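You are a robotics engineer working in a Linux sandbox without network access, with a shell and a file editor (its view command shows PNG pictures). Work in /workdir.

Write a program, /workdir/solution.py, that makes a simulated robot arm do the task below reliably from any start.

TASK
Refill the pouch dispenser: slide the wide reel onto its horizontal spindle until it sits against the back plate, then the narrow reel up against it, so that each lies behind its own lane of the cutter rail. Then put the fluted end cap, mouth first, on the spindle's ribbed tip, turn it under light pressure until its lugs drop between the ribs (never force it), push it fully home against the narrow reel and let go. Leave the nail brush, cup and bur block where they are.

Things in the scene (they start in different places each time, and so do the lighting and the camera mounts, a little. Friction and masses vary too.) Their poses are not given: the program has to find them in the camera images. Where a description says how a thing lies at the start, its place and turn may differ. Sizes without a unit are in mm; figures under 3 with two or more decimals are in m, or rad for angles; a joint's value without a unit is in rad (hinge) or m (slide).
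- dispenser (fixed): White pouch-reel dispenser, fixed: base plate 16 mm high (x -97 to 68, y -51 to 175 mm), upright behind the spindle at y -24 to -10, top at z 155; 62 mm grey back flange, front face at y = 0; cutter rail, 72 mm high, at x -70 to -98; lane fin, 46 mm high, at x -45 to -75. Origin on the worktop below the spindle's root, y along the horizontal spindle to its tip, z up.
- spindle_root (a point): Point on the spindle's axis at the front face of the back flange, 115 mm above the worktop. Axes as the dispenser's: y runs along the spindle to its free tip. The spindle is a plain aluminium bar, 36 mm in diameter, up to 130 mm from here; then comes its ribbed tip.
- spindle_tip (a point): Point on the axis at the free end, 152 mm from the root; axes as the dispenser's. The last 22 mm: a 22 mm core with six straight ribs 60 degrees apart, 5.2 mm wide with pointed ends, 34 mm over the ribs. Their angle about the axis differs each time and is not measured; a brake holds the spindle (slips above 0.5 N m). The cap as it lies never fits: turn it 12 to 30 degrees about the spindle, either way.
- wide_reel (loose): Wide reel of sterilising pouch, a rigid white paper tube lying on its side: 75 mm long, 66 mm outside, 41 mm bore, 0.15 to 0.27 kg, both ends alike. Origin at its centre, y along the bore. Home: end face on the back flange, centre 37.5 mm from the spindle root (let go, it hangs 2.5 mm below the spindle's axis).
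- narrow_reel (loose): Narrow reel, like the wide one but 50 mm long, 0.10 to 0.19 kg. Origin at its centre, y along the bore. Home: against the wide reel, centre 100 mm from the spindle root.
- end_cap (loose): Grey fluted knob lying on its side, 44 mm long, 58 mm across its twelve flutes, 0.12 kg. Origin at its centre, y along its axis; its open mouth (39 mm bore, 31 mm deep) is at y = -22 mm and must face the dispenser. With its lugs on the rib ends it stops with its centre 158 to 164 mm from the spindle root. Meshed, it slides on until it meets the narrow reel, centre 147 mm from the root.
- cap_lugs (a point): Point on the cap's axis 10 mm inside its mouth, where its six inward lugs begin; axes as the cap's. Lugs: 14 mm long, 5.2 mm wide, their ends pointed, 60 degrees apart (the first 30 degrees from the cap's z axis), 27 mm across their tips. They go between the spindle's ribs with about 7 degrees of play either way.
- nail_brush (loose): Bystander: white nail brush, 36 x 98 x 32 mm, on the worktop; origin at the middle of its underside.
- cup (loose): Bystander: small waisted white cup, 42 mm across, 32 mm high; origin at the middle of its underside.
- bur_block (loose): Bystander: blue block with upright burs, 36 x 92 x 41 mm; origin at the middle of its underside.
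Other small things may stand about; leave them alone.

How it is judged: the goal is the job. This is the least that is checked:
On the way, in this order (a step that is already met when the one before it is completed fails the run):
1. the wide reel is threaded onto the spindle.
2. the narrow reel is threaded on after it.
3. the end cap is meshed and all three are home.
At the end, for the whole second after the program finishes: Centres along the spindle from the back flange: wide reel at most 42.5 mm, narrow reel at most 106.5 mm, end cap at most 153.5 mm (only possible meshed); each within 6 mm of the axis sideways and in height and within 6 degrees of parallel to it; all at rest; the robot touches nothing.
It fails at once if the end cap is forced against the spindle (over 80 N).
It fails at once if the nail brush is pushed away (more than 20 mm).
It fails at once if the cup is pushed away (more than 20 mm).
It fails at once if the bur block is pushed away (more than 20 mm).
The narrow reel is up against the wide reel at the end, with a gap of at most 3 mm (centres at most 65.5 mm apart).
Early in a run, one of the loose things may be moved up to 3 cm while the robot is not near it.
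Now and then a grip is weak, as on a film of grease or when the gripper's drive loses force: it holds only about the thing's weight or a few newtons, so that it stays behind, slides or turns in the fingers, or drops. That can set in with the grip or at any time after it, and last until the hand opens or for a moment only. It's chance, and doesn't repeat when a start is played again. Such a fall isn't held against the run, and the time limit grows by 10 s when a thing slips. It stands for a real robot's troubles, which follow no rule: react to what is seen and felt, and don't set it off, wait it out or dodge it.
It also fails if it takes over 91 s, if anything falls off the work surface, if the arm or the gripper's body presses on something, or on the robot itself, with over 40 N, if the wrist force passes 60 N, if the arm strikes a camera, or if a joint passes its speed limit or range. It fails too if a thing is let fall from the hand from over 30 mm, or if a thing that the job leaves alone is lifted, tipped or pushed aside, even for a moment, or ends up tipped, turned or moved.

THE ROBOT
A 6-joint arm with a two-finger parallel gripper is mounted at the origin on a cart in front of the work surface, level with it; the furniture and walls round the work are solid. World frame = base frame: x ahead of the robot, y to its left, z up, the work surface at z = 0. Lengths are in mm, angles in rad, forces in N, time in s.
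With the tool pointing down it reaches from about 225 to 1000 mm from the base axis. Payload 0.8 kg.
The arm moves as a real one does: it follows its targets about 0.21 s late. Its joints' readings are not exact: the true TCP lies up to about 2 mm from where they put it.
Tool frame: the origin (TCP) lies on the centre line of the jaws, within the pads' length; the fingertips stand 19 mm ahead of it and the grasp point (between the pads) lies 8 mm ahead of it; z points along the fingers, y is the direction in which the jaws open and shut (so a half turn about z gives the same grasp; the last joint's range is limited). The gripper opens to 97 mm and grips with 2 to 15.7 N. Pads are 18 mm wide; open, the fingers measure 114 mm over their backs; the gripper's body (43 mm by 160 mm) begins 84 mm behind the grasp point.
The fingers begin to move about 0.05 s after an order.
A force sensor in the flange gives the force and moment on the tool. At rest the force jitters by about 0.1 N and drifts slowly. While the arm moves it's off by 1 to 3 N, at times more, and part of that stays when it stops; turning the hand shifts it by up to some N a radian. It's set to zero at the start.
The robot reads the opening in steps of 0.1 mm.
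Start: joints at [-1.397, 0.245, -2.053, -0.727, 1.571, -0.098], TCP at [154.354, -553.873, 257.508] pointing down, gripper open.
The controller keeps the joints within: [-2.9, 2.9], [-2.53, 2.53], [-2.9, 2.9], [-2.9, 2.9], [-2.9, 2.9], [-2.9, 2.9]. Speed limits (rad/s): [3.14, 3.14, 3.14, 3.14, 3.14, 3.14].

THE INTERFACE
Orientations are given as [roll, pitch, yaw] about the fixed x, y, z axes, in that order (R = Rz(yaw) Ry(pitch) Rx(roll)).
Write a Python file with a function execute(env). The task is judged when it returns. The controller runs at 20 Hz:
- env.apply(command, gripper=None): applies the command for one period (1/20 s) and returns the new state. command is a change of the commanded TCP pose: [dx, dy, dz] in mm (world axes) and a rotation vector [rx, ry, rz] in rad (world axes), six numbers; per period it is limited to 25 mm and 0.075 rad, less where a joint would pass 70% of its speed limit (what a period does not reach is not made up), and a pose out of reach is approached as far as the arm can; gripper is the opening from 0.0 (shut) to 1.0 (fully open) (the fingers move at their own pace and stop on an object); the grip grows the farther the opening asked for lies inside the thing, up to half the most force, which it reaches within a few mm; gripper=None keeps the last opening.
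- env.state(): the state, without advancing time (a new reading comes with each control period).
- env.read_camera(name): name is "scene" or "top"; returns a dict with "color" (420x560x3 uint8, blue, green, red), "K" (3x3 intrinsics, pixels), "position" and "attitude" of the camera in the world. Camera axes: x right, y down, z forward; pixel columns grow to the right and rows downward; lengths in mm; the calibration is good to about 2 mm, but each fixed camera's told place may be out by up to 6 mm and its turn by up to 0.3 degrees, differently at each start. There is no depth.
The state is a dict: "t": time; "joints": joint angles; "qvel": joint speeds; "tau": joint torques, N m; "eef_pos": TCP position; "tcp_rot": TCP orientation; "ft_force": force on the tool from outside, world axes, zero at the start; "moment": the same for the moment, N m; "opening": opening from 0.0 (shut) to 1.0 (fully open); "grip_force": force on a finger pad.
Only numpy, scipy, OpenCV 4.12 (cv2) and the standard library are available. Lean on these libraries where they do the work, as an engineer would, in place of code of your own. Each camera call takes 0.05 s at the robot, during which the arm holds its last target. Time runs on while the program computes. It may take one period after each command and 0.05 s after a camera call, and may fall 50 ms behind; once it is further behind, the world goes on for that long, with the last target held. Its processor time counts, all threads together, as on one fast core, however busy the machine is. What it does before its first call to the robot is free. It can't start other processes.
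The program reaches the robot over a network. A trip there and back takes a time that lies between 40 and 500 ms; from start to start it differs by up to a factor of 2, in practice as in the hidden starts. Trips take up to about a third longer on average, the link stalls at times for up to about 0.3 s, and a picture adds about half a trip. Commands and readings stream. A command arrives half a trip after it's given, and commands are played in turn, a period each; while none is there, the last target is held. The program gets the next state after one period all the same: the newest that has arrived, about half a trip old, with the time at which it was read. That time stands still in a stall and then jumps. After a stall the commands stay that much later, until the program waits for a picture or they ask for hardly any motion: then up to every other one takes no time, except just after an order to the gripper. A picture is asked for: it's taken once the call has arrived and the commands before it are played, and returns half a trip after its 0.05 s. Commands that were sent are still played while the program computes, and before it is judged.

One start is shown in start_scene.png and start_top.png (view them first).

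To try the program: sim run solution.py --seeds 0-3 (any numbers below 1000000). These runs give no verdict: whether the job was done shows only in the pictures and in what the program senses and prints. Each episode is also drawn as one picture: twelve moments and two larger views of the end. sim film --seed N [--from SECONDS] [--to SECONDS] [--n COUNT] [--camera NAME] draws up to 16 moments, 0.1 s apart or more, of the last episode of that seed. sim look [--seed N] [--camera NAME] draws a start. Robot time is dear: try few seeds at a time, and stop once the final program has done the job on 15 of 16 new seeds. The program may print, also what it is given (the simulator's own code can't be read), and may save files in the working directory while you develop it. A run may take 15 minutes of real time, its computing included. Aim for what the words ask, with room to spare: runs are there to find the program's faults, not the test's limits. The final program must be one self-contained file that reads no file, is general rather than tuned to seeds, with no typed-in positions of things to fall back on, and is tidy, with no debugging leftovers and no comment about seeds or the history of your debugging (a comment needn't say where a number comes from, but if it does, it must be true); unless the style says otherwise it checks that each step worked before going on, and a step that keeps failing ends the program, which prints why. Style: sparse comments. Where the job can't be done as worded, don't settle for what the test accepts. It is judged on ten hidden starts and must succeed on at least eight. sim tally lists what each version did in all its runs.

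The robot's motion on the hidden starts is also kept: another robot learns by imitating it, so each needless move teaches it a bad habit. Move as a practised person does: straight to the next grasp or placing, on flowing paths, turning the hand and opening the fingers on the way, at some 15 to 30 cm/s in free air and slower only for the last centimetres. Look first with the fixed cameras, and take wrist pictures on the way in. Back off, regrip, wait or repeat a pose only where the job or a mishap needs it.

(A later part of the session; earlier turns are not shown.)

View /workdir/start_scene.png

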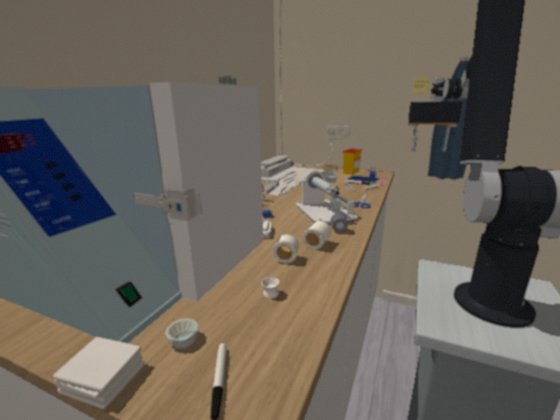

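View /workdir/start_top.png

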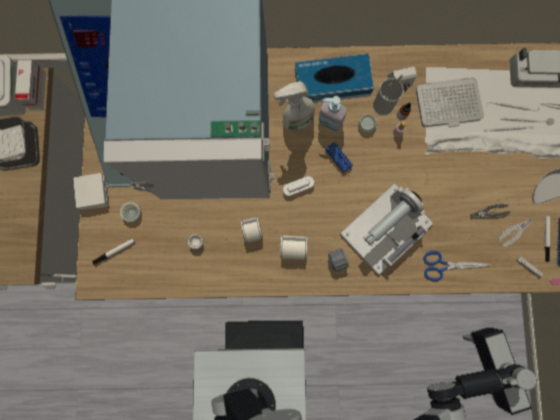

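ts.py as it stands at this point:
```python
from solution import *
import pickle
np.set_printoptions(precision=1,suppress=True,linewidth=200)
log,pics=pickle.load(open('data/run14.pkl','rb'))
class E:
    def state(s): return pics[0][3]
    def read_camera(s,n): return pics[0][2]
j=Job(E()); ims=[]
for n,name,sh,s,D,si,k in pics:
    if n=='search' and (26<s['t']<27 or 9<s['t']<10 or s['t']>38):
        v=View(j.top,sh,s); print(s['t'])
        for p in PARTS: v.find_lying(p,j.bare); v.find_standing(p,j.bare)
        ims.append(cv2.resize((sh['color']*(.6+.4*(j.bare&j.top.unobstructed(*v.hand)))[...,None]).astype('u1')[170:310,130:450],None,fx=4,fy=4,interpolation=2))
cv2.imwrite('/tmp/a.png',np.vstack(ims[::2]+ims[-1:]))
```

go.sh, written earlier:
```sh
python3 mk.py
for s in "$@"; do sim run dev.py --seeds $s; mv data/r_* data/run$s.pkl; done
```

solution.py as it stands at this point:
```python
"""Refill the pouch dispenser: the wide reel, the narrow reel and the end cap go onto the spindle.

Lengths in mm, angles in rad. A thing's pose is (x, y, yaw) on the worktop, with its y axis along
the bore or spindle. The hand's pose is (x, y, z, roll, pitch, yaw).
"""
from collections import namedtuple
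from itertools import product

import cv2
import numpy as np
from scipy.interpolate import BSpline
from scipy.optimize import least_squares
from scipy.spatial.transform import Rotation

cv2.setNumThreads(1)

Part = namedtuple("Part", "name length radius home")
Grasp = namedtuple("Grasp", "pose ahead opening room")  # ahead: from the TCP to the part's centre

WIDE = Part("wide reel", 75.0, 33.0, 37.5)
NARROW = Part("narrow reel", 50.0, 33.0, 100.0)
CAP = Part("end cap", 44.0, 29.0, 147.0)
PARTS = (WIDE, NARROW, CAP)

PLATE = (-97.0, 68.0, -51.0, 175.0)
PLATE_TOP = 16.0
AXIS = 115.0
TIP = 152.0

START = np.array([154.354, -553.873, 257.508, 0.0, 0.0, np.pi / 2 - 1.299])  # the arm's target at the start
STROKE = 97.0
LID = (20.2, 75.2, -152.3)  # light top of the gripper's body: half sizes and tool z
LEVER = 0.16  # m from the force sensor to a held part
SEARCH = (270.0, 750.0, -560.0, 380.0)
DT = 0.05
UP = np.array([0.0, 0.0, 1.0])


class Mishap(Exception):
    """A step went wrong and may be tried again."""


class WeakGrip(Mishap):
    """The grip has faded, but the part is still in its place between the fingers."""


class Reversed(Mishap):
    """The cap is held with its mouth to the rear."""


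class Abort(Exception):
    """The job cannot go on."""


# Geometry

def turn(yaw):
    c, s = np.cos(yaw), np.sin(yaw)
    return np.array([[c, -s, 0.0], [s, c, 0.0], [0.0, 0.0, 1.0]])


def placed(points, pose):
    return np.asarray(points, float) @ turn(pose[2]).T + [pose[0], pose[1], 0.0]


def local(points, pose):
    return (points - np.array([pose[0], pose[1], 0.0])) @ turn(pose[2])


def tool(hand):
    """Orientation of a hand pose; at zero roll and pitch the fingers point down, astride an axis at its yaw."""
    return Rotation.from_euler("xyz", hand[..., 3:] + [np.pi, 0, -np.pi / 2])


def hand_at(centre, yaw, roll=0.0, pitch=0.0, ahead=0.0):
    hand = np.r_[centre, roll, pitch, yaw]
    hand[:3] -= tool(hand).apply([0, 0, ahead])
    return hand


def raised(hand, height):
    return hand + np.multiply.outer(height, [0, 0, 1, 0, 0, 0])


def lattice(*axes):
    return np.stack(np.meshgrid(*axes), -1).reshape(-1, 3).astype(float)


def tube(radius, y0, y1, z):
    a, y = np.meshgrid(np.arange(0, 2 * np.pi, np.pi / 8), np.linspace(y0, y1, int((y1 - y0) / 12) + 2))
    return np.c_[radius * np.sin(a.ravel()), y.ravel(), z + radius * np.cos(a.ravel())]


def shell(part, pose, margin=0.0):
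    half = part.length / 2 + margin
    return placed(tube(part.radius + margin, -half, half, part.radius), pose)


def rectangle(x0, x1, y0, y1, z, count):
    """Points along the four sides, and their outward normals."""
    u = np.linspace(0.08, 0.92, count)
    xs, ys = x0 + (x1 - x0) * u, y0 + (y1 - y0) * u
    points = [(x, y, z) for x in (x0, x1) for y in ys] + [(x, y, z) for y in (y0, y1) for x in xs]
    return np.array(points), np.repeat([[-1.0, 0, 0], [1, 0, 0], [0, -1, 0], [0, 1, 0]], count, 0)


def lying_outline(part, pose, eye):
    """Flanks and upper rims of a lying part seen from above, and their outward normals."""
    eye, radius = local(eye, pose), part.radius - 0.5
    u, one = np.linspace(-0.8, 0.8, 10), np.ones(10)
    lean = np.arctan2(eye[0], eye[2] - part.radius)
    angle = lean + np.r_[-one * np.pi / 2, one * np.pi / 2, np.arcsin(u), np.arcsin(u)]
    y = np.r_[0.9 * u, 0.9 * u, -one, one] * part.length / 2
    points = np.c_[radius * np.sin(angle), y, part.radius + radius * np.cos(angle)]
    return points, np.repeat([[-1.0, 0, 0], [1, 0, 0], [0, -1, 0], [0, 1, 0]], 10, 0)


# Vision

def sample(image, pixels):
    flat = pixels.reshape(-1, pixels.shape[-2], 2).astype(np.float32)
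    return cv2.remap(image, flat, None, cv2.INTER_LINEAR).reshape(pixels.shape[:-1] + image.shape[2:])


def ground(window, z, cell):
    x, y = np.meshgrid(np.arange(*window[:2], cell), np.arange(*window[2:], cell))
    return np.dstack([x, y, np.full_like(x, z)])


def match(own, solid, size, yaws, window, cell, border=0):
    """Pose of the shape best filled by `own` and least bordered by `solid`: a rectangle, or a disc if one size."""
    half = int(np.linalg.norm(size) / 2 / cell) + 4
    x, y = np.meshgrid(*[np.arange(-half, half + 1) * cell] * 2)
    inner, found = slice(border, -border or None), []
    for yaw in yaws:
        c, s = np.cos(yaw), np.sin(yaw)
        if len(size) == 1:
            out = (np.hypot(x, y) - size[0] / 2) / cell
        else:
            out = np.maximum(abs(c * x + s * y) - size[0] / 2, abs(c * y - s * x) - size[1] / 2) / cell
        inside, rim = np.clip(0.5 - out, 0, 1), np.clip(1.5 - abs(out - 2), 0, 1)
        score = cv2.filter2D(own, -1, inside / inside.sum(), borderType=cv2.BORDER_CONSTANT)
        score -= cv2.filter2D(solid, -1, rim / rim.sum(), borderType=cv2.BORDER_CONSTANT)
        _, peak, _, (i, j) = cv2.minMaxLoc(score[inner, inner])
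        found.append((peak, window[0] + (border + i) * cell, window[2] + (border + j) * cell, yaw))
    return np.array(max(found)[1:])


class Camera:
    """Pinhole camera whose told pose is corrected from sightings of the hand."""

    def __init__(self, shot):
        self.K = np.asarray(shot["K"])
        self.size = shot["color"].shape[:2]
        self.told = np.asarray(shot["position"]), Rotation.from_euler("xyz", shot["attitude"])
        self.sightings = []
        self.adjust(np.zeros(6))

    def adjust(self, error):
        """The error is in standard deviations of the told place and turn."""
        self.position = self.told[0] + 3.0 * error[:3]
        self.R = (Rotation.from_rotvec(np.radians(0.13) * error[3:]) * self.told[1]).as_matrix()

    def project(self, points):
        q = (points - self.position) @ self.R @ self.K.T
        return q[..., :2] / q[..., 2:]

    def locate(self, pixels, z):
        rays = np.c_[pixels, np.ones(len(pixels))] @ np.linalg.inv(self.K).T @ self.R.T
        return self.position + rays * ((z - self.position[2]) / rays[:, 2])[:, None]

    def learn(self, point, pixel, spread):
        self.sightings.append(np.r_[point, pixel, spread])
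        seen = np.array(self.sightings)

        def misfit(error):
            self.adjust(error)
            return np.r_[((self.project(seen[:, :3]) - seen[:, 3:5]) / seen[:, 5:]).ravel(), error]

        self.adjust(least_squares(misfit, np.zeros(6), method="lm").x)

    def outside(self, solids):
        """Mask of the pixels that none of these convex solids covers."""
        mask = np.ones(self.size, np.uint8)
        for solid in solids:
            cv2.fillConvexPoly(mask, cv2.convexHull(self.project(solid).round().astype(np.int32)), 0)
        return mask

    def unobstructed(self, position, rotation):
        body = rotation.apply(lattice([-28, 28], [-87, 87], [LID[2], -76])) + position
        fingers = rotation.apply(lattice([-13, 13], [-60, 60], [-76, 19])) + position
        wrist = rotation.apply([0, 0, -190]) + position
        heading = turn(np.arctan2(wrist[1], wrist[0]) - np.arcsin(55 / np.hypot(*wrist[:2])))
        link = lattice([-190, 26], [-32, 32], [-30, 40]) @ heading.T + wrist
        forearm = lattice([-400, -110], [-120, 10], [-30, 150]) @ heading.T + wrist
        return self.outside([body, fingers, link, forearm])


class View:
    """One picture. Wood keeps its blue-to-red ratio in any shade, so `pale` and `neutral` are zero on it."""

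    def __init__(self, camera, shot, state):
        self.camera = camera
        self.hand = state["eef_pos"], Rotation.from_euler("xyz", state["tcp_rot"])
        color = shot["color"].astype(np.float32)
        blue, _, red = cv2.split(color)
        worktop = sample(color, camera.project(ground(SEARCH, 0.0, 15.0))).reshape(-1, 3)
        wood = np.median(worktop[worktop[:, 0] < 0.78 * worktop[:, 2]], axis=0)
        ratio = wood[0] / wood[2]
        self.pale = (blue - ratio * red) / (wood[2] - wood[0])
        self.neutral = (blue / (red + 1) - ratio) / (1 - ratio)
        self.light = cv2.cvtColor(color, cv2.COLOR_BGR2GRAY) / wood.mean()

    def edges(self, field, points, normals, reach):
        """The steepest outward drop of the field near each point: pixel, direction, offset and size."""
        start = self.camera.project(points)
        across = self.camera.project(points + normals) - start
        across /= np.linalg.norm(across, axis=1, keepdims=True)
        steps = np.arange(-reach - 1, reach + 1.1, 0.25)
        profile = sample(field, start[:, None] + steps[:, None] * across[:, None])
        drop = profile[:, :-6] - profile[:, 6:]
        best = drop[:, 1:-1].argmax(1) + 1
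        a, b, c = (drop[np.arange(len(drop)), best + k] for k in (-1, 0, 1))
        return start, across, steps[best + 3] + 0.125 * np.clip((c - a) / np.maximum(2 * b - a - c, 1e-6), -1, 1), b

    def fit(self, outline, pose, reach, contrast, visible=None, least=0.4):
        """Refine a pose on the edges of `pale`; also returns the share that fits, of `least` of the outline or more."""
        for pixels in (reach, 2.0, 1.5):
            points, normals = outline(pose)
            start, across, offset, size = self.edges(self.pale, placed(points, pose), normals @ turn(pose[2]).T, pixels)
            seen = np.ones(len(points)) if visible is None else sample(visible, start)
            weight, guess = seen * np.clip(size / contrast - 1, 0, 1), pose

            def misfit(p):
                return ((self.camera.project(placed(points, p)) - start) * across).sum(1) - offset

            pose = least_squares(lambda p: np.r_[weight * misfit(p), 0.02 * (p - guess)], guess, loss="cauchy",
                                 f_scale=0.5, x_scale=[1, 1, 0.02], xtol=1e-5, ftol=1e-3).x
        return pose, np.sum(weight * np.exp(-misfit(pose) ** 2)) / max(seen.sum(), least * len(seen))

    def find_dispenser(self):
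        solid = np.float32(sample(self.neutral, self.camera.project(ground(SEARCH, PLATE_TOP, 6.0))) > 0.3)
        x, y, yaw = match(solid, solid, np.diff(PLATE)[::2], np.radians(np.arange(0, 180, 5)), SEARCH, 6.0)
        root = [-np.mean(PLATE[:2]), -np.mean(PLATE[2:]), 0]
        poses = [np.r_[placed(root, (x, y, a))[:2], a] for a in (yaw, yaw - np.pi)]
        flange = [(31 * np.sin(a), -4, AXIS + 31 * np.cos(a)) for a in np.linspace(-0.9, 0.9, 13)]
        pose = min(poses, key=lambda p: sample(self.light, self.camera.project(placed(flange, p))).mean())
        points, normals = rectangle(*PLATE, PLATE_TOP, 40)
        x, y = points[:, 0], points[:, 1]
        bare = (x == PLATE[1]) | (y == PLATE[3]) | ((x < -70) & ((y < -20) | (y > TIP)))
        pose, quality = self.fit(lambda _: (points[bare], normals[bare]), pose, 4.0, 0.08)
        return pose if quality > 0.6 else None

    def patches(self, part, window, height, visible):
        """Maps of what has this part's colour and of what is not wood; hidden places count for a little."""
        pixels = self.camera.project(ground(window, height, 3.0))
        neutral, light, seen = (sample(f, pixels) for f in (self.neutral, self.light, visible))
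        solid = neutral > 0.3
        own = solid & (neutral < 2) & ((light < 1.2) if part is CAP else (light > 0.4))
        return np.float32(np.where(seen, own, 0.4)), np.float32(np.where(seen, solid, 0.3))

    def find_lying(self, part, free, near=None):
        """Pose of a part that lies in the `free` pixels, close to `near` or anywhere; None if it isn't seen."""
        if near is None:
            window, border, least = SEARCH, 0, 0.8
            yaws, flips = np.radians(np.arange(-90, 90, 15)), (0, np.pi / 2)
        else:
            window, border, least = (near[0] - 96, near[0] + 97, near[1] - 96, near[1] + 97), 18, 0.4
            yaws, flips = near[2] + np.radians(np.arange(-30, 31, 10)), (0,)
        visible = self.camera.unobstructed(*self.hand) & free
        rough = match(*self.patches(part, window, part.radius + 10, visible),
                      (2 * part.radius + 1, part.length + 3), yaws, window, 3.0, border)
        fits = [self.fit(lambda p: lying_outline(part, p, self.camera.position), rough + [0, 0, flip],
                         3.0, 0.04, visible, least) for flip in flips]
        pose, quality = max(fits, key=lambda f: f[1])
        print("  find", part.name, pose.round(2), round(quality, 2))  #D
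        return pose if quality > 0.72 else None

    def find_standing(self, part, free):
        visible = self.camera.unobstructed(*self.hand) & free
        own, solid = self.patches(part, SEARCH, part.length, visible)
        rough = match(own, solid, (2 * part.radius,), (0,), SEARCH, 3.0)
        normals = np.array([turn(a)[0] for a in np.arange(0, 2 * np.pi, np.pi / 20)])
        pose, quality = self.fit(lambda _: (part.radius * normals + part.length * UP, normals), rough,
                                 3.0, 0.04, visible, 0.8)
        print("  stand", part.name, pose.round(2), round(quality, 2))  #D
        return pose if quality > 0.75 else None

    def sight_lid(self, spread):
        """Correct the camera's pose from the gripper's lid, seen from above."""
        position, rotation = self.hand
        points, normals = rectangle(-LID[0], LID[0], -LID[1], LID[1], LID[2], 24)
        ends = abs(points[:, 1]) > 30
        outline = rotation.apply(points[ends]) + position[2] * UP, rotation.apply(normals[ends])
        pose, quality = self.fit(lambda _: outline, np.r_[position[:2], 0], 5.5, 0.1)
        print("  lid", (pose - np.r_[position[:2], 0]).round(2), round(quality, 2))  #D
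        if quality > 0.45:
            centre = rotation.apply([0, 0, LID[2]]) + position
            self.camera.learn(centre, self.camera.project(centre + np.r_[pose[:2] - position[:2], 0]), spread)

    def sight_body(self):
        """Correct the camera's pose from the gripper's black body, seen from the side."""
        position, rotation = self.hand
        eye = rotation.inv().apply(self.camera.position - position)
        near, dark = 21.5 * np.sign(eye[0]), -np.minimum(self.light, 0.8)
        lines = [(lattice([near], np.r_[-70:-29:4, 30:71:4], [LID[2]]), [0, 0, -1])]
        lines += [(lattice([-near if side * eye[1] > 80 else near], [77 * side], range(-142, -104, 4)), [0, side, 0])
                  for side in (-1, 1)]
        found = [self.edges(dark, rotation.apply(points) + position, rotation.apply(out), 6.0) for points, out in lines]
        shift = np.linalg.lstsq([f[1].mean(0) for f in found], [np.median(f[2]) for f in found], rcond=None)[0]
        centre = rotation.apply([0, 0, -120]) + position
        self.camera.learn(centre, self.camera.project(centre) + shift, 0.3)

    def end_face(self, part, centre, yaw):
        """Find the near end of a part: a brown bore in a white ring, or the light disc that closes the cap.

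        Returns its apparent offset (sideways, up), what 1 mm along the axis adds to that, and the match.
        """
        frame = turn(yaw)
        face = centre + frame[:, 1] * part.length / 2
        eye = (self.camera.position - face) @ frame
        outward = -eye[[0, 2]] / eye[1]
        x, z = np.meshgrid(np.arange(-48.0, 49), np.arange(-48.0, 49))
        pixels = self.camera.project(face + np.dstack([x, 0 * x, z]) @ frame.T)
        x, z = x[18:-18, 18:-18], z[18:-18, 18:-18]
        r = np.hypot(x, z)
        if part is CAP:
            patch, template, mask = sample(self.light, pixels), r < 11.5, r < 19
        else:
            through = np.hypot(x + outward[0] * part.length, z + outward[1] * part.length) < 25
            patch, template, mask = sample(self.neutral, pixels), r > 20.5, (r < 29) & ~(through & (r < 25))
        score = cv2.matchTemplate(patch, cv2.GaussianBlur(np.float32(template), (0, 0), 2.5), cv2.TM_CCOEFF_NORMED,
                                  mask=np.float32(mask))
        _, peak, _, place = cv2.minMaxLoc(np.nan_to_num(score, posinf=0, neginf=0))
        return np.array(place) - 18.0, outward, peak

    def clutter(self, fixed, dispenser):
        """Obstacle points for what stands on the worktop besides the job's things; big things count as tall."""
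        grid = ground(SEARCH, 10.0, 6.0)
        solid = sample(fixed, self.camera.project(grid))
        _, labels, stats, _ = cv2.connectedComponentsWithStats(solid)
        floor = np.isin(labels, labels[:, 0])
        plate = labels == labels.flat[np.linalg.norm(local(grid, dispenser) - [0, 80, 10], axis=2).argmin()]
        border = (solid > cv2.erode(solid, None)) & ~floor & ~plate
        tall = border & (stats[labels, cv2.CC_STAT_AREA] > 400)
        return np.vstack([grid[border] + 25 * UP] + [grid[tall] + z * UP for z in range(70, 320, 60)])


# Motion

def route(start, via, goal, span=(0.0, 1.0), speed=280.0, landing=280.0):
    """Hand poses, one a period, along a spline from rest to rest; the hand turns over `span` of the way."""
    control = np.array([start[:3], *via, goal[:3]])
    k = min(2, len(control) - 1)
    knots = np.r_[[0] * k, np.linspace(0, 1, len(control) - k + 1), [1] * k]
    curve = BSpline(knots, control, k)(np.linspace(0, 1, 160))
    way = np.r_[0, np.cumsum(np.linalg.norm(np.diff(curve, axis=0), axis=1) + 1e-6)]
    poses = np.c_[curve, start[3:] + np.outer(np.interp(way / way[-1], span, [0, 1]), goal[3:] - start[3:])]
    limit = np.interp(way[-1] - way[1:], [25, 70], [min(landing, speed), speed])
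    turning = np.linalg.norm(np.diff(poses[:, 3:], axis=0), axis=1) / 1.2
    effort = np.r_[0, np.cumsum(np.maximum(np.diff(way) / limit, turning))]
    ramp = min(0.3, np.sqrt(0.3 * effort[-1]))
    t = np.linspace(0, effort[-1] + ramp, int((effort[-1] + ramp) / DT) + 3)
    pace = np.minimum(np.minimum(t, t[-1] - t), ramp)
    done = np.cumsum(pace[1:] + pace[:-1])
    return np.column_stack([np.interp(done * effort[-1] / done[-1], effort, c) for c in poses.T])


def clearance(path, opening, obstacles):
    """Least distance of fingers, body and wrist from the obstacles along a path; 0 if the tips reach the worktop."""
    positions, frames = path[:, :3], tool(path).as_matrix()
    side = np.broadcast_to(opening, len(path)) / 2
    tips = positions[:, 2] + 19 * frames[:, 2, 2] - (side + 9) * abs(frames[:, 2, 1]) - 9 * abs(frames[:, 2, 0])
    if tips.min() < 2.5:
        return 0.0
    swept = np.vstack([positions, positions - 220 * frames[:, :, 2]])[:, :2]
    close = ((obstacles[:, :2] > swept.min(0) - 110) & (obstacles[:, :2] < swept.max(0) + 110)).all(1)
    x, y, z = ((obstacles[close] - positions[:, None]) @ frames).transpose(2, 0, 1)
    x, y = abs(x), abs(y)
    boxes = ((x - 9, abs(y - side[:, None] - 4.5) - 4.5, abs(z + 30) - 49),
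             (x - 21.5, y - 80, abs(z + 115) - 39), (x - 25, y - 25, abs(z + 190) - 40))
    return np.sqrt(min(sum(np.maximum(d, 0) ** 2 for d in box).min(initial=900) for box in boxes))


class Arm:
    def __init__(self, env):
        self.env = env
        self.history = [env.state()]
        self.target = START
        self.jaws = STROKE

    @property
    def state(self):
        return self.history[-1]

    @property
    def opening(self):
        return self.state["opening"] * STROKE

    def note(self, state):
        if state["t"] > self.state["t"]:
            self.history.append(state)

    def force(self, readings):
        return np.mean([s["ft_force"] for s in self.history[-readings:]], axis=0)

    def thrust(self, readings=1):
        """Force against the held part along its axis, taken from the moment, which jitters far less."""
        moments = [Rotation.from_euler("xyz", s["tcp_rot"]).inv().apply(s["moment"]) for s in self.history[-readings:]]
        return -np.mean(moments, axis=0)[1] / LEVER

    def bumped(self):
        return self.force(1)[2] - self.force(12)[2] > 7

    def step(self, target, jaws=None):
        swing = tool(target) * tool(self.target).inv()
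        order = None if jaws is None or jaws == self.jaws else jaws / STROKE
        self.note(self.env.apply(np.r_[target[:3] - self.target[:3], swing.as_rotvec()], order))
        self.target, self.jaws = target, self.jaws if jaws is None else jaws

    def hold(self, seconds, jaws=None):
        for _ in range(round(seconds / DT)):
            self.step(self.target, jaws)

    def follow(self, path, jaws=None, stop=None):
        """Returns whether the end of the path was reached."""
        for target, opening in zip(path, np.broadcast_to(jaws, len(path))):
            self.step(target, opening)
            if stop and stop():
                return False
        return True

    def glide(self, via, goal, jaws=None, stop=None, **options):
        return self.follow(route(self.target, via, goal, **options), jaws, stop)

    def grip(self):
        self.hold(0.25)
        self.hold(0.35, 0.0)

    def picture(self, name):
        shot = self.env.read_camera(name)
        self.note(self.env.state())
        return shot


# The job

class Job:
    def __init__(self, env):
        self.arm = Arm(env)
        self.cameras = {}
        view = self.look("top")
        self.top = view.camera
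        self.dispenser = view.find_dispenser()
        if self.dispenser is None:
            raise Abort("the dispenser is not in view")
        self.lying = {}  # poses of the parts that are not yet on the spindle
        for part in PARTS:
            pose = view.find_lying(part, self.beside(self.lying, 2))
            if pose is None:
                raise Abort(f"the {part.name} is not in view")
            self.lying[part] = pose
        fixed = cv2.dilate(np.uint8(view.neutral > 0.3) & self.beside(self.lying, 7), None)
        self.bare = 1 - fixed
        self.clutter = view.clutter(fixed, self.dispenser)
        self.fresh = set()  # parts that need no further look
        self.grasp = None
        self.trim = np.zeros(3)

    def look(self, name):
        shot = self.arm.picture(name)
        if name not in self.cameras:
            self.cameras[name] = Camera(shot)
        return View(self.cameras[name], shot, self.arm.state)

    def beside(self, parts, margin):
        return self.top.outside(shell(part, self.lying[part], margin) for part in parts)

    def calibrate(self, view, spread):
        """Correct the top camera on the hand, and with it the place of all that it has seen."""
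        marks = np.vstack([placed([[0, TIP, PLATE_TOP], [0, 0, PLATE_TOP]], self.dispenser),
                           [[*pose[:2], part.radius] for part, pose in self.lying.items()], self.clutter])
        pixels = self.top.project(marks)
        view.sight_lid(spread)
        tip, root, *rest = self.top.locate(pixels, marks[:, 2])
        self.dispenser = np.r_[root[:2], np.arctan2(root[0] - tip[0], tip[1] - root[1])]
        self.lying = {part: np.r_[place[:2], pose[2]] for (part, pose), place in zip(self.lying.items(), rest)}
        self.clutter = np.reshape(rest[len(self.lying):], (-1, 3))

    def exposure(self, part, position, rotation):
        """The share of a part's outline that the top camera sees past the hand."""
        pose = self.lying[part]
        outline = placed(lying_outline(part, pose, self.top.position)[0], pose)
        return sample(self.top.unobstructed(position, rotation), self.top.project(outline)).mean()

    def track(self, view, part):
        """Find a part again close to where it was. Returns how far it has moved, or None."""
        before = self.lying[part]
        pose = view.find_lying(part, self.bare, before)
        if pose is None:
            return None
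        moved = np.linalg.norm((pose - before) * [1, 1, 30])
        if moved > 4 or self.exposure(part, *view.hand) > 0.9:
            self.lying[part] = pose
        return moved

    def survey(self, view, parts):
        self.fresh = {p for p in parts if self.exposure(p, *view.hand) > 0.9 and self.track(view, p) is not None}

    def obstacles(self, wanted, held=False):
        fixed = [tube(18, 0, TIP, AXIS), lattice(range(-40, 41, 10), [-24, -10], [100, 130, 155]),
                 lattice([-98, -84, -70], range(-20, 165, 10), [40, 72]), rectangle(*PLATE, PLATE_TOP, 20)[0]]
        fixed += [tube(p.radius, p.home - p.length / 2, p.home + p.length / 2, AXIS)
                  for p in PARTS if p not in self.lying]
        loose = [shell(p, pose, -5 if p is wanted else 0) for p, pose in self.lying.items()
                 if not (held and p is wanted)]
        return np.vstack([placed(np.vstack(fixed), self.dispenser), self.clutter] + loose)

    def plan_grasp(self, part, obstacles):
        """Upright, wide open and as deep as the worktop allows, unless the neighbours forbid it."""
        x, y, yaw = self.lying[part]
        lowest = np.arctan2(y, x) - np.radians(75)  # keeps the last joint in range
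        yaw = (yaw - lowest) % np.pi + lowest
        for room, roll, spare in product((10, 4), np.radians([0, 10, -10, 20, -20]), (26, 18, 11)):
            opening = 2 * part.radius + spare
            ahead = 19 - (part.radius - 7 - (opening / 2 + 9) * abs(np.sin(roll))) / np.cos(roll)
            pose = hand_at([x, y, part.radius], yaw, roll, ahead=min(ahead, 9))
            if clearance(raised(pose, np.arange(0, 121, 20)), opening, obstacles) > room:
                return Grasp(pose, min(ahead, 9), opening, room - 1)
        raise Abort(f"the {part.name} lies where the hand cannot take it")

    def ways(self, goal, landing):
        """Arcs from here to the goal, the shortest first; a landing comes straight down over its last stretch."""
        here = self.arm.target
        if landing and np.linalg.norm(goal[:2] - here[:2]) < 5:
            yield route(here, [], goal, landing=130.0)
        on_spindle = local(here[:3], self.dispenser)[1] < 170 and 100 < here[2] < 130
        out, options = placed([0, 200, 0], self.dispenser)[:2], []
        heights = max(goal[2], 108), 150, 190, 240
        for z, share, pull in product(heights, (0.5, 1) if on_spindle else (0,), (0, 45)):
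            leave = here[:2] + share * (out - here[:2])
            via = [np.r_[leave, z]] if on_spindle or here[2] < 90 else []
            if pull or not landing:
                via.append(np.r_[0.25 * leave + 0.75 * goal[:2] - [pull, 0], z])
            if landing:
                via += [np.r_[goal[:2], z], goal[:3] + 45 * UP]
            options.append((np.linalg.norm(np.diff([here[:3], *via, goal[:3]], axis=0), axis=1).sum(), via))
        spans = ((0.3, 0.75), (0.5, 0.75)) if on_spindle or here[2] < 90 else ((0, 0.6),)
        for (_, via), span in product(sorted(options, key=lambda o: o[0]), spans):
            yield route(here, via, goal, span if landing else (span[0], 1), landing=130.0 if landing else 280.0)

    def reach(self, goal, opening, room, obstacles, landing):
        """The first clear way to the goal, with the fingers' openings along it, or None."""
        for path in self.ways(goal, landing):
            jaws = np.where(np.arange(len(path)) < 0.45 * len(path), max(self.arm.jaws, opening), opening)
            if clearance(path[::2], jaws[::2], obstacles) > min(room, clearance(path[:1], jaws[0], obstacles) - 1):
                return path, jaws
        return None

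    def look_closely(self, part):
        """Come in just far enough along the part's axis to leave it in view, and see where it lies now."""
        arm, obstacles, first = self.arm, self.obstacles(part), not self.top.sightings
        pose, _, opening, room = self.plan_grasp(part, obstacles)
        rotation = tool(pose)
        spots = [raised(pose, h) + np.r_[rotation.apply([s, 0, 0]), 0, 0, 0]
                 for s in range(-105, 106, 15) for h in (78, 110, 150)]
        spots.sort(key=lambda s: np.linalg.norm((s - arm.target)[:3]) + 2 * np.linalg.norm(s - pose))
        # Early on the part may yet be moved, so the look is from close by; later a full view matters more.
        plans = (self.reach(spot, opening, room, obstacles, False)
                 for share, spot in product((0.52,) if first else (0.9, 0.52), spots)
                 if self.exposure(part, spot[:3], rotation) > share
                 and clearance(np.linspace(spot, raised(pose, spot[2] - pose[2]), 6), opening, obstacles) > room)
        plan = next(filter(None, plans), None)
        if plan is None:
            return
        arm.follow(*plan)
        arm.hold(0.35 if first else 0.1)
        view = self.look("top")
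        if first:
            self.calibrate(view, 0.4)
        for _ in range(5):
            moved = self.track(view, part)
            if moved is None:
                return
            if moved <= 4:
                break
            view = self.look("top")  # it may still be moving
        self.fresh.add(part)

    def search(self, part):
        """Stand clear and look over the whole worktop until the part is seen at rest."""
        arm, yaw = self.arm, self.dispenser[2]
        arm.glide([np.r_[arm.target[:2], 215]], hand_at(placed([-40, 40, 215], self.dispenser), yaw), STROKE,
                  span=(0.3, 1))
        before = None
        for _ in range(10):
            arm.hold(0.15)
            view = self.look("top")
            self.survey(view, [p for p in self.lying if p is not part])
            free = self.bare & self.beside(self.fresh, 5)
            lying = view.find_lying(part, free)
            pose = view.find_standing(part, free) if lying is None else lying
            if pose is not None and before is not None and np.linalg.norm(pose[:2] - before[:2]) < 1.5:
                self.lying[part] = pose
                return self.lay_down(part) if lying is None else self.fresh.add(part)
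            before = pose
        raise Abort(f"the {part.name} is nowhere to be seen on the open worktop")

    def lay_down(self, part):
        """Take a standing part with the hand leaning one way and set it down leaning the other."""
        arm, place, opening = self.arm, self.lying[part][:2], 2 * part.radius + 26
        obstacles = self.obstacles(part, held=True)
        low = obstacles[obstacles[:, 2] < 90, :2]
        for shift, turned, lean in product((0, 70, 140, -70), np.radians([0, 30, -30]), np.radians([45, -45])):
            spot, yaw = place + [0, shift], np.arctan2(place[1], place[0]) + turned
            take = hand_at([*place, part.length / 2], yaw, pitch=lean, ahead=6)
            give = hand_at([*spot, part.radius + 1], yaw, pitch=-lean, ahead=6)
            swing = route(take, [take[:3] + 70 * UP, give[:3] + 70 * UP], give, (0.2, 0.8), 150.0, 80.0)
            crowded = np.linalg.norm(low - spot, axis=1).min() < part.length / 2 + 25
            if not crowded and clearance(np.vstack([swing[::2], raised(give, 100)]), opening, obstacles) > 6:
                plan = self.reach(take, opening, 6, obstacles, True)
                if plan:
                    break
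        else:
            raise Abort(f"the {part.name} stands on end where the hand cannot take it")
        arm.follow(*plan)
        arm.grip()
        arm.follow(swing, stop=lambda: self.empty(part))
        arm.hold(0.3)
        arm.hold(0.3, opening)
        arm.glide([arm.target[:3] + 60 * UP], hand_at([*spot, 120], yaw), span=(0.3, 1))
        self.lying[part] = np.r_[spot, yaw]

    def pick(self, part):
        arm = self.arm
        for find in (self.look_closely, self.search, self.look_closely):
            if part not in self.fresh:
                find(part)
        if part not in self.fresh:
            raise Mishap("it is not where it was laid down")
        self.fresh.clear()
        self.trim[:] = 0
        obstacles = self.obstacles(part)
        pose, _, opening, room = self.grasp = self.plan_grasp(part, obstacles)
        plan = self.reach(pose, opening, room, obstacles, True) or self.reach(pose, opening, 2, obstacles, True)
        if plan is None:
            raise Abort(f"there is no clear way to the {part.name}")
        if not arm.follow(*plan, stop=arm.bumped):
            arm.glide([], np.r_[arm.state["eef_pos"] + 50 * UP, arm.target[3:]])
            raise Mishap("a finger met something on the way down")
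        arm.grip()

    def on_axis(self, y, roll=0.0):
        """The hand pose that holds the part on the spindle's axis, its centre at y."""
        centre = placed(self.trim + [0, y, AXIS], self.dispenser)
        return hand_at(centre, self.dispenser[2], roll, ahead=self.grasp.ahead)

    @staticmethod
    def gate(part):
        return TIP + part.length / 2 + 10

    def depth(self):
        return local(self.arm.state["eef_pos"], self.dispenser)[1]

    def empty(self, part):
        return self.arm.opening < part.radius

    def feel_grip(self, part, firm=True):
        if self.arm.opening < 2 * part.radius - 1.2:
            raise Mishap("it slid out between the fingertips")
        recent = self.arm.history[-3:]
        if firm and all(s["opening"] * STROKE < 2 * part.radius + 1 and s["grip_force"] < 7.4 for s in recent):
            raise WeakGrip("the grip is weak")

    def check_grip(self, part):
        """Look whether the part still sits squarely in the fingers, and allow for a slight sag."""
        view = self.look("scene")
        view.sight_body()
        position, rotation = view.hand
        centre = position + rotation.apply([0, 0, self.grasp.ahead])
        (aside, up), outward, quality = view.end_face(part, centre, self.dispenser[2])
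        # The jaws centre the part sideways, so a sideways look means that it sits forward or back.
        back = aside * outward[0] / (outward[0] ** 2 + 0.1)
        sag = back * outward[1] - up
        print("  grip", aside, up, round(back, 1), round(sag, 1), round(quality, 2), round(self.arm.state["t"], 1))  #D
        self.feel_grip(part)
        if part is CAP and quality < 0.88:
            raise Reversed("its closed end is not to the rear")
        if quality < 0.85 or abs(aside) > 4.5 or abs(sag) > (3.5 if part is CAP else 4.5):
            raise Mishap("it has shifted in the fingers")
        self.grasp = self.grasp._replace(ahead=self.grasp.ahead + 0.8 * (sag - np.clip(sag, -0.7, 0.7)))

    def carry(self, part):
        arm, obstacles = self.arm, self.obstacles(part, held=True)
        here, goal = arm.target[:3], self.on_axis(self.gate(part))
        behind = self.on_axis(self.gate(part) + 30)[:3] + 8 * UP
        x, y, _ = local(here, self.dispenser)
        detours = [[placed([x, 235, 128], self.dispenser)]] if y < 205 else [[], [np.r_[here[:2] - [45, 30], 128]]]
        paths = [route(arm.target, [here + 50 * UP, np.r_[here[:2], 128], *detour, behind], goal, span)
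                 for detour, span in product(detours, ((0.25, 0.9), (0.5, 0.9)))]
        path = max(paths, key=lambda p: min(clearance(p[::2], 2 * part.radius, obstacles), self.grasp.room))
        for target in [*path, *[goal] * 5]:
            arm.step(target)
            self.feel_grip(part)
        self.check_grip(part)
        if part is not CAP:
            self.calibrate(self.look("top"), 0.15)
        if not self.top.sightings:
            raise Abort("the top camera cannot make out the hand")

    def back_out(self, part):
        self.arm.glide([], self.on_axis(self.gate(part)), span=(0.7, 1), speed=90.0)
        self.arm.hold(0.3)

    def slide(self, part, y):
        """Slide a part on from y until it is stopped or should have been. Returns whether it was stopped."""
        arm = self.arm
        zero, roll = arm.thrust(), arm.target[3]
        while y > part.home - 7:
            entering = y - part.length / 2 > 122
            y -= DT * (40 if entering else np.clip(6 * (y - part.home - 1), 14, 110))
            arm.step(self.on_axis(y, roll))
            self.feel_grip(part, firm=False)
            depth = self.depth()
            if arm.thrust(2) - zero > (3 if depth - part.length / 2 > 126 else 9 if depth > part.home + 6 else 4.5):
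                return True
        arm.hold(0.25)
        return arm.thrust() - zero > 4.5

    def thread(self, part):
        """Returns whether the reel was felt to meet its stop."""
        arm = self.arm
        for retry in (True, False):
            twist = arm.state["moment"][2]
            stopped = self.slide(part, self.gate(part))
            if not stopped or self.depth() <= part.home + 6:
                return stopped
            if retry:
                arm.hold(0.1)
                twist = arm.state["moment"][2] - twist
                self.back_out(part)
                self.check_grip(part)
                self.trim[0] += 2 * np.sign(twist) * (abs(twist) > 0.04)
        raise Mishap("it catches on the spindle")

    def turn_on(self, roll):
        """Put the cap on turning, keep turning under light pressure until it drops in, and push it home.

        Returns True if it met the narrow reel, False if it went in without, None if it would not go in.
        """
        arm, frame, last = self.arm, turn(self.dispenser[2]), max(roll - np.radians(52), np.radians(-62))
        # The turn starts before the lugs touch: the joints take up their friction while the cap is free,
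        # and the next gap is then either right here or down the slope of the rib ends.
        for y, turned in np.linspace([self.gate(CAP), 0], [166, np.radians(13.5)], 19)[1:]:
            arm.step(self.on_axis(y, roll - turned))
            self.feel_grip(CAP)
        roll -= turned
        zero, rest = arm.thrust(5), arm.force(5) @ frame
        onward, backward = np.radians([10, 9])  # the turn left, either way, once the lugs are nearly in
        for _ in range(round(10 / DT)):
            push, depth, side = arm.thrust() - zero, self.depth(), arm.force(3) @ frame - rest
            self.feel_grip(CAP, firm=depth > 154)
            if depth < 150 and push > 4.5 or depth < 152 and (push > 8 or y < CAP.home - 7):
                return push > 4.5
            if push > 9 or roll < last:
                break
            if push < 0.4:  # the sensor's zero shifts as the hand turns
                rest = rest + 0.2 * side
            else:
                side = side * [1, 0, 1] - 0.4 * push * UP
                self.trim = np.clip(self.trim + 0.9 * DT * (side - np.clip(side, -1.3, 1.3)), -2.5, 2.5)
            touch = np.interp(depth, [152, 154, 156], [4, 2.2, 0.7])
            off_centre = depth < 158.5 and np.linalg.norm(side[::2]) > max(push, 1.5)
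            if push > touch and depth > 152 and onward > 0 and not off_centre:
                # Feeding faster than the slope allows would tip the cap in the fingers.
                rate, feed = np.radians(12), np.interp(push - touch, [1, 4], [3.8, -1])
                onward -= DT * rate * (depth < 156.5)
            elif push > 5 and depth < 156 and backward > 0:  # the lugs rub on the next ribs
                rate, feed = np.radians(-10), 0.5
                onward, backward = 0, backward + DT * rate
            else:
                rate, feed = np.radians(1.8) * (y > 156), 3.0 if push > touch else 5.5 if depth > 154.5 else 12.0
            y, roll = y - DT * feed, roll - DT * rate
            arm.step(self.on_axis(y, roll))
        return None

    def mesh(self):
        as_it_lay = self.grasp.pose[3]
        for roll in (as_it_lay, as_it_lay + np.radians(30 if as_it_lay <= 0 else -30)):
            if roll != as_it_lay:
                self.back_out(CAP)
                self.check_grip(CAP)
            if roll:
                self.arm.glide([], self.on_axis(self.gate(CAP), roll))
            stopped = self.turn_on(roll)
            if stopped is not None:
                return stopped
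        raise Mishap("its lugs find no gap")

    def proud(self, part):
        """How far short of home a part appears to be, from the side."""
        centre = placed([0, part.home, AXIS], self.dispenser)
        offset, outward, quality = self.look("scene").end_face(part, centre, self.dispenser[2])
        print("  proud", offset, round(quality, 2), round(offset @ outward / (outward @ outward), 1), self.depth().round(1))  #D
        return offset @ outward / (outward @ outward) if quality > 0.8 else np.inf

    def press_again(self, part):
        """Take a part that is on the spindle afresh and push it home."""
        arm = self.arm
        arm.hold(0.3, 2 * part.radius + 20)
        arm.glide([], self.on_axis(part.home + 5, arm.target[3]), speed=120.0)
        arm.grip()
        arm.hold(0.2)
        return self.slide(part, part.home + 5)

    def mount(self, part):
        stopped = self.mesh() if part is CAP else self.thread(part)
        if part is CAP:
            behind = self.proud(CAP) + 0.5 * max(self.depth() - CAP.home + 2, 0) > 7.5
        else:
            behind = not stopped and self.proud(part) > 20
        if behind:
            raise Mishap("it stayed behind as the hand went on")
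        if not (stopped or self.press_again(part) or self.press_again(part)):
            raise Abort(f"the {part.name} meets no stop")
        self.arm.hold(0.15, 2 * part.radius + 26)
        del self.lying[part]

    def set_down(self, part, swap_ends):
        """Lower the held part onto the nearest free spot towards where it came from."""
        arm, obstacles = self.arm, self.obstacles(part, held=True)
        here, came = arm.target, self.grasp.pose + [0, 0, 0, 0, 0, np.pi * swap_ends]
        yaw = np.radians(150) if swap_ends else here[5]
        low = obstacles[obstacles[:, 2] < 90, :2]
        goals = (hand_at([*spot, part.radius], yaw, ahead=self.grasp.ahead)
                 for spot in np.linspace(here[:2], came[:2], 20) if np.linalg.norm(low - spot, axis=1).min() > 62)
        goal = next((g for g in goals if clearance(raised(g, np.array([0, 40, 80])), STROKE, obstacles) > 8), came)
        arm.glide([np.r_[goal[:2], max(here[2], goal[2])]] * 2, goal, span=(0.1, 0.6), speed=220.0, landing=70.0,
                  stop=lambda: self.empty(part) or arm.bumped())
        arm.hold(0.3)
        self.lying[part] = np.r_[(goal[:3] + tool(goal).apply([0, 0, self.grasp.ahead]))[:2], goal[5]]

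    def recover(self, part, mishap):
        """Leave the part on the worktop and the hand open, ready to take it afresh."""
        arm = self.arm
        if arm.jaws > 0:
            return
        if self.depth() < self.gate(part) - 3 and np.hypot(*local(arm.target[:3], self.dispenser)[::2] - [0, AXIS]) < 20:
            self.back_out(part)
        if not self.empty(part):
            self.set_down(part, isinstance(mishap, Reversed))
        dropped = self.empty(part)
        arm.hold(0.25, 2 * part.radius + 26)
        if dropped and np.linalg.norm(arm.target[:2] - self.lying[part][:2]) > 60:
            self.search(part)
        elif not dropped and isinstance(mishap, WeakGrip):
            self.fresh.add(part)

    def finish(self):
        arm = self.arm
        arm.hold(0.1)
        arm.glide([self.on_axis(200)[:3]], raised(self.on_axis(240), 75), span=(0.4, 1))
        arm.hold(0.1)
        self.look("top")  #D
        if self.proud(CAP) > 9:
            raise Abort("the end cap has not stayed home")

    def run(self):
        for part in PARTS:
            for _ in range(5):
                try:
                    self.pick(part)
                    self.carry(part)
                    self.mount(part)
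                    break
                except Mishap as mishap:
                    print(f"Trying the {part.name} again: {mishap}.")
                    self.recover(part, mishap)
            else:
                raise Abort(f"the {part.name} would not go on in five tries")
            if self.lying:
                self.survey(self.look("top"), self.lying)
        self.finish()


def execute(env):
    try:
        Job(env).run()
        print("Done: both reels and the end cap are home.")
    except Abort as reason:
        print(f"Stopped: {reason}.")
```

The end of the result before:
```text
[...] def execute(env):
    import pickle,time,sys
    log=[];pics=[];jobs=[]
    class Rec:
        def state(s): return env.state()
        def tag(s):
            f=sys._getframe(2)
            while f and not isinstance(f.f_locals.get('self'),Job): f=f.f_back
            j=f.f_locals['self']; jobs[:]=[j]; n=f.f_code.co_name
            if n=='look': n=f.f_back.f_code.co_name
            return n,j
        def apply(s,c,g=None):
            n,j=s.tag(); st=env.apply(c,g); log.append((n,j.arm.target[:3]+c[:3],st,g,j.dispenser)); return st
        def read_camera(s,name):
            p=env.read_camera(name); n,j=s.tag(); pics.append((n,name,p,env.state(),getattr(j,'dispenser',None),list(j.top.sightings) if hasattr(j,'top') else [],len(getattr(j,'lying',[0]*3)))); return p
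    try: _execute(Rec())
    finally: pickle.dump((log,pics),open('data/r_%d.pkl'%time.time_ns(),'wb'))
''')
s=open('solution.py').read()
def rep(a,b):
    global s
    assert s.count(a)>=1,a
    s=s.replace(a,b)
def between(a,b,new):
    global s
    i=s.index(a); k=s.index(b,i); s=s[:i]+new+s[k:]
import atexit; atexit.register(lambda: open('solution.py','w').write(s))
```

```bash
cd /workdir && python3 ts.py | tail -30
```

View /tmp/a.png

```text
  find narrow reel [ 395.5 -219.5   -0.8] 0.92
  find end cap [508.5  96.7   0.1] 0.88
9.4
  find wide reel [ 632.2 -152.3    0.3] 0.8
  stand wide reel [486.9  98.2   1.6] 0.75
  find narrow reel [490.5  98.5   0.1] 0.57
  stand narrow reel [490.3 101.7   1.6] 0.74
  find end cap [493.8 101.5   0.1] 0.86
  stand end cap [491.8 101.6  -0.8] 0.6
26.3333
  find wide reel [492.1  84.5   0.2] 0.37
  stand wide reel [487.   97.2   1.6] 0.8
  find narrow reel [491.8  99.1  -0.1] 0.45
  stand narrow reel [490.3 101.5   1.5] 0.78
  find end cap [493.8 101.4   0.1] 0.87
  stand end cap [491.2 102.6  -0.8] 0.59
26.9083
  find wide reel [499.3  94.8   1.7] 0.37
  stand wide reel [486.9  97.4   1.6] 0.79
  find narrow reel [490.9  99.2  -0.1] 0.45
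  stand narrow reel [490.1 101.3   1.6] 0.77
  find end cap [493.8 101.4   0.1] 0.86
  stand end cap [491.3 101.3  -0.7] 0.6
38.475
  find wide reel [492.   84.5   0.2] 0.36
  stand wide reel [487.1  97.3   0.6] 0.81
  find narrow reel [490.6  98.5   0.1] 0.55
  stand narrow reel [490.6  99.6   1.5] 0.75
  find end cap [493.8 101.3   0.1] 0.86
  stand end cap [491.3 103.5  -0.7] 0.57
```

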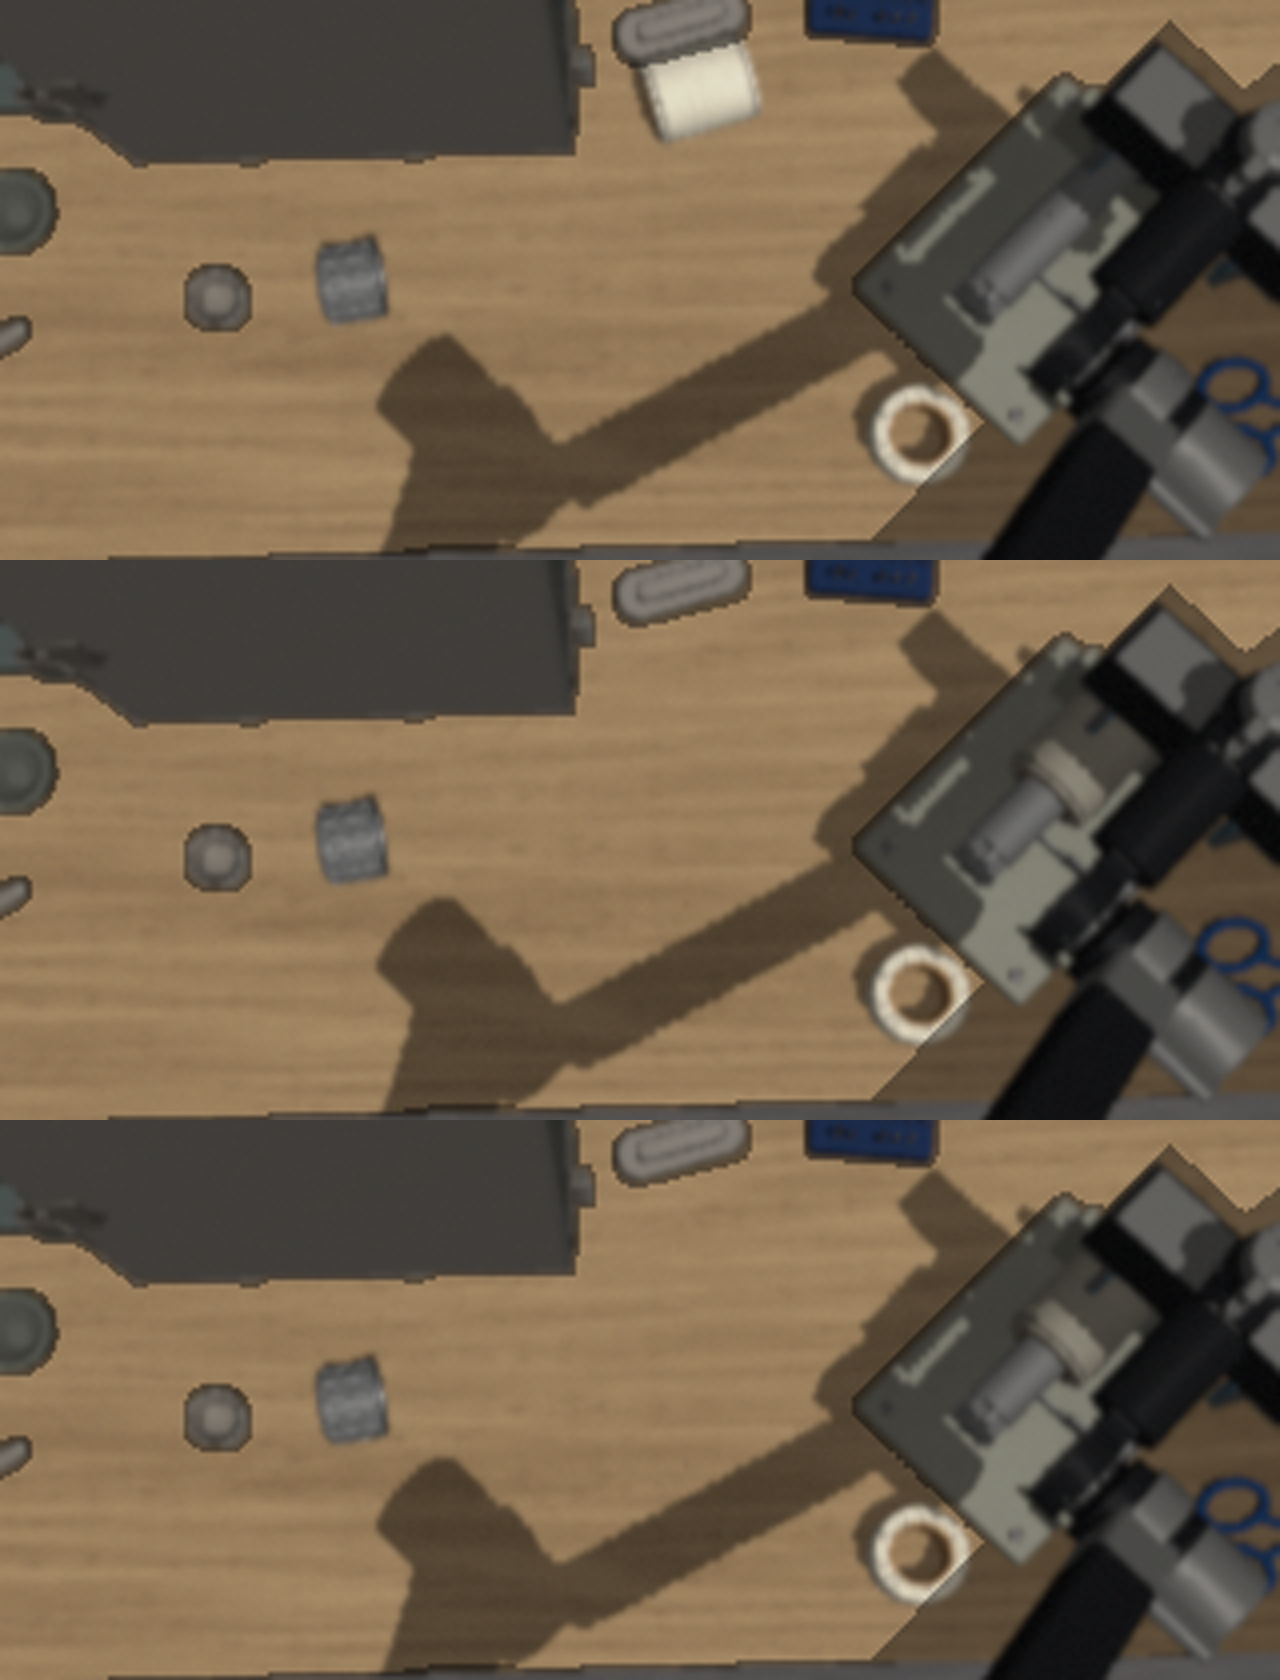

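```bash
cd /workdir && cat /tmp/h.py - <<'E' | python3 -
between("    def find_standing","    def sight_lid",'''    def find_standing(self, part, free):
        """Place of a part that stands on end: a ring round a brown bore, or the cap's disc."""
        own, _ = self.patches(part, SEARCH, part.length, self.camera.unobstructed(*self.hand) & free)
        r = 3.0 * np.hypot(*np.mgrid[-14:15, -14:15])
        template = np.float32((r < part.radius + 1.5) & (r > (-1 if part is CAP else 20)))
        _, peak, _, (i, j) = cv2.minMaxLoc(cv2.matchTemplate(own, template, cv2.TM_CCOEFF_NORMED))
        pose = np.array([SEARCH[0] + 3.0 * (i + 14), SEARCH[2] + 3.0 * (j + 14), 0.0])
        print("  stand", part.name, pose.round(2), round(peak, 2))  #D
        return pose if peak > 0.7 else None

''')
rep('''"""Pose of the shape best filled by `own` and least bordered by `solid`: a rectangle, or a disc if one size."""''','''"""Pose of the rectangle of this size that is best filled by `own` and least bordered by `solid`."""''')
rep('''        if len(size) == 1:
            out = (np.hypot(x, y) - size[0] / 2) / cell
        else:
            out = np''','''        out = np''')
E
python3 ts.py | grep stand
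```

```bash
cd /workdir && cp data/run14.pkl data/old14.pkl; sed -i 's/run14.pkl/old14.pkl/' ts.py; bash go.sh 5 14 | grep -v "find\|lid"
```

```text
  stand wide reel [ 381. -200.    0.] 1.0
  stand narrow reel [ 360. -218.    0.] 1.0
  stand end cap [375.   1.   0.] 1.0
  stand wide reel [363.  -5.   0.] 1.0
  stand narrow reel [366.  52.   0.] 1.0
  stand end cap [ 366. -221.    0.] 1.0
  stand wide reel [351.  52.   0.] 1.0
  stand narrow reel [357.  34.   0.] 1.0
  stand end cap [387. -53.   0.] 1.0
  stand wide reel [354.  58.   0.] 1.0
  stand narrow reel [ 393. -149.    0.] 1.0
  stand end cap [357.  -2.   0.] 1.0
```

```text
seed 5: ran (30.53 s, 0.29 s of it while the program computed)
  peaks (forces smoothed over 0.04 s; joint_speed as a share of its limit): {'wrist_N': 12.46, 'joint_speed': 0.49}
      grip 0.0 0.0 -0.0 0.0 0.98 6.8
      grip -1.0 0.0 1.6 -0.5 0.97 15.8
      grip 0.0 1.0 -0.0 -1.0 0.99 22.3
      proud [0. 0.] 0.98 0.0 147.2
      proud [ 1. -1.] 0.98 0.0 240.1
    Done: both reels and the end cap are home.
seed 14: ran (82.04 s, 0.28 s of it while the program computed)
  peaks (forces smoothed over 0.04 s; joint_speed as a share of its limit): {'wrist_N': 13.22, 'joint_speed': 0.42}
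      grip 1.0 0.0 -1.3 0.5 0.98 6.7
      grip 0.0 -1.0 -0.0 1.0 0.99 15.8
      grip -1.0 -1.0 1.3 0.5 0.98 24.7
      proud [-6. -4.] 0.95 11.0 146.2
    Trying the end cap again: it stayed behind as the hand went on.
      grip -1.0 1.0 1.3 -1.5 0.98 40.9
      grip 0.0 -6.0 -0.0 6.0 0.97 48.2
    Trying the end cap again: it has shifted in the fingers.
      grip 0.0 1.0 -0.0 -1.0 0.98 54.8
      grip -4.0 -9.0 5.3 7.1 0.97 62.2
    Trying the end cap again: it has shifted in the fingers.
    Trying the end cap again: the grip is weak.
      grip -1.0 1.0 1.3 -1.5 0.98 71.5
      grip 0.0 -4.0 -0.0 4.0 0.98 78.4
    Trying the end cap again: it has shifted in the fingers.
    Stopped: the end cap would not go on in five tries.
```

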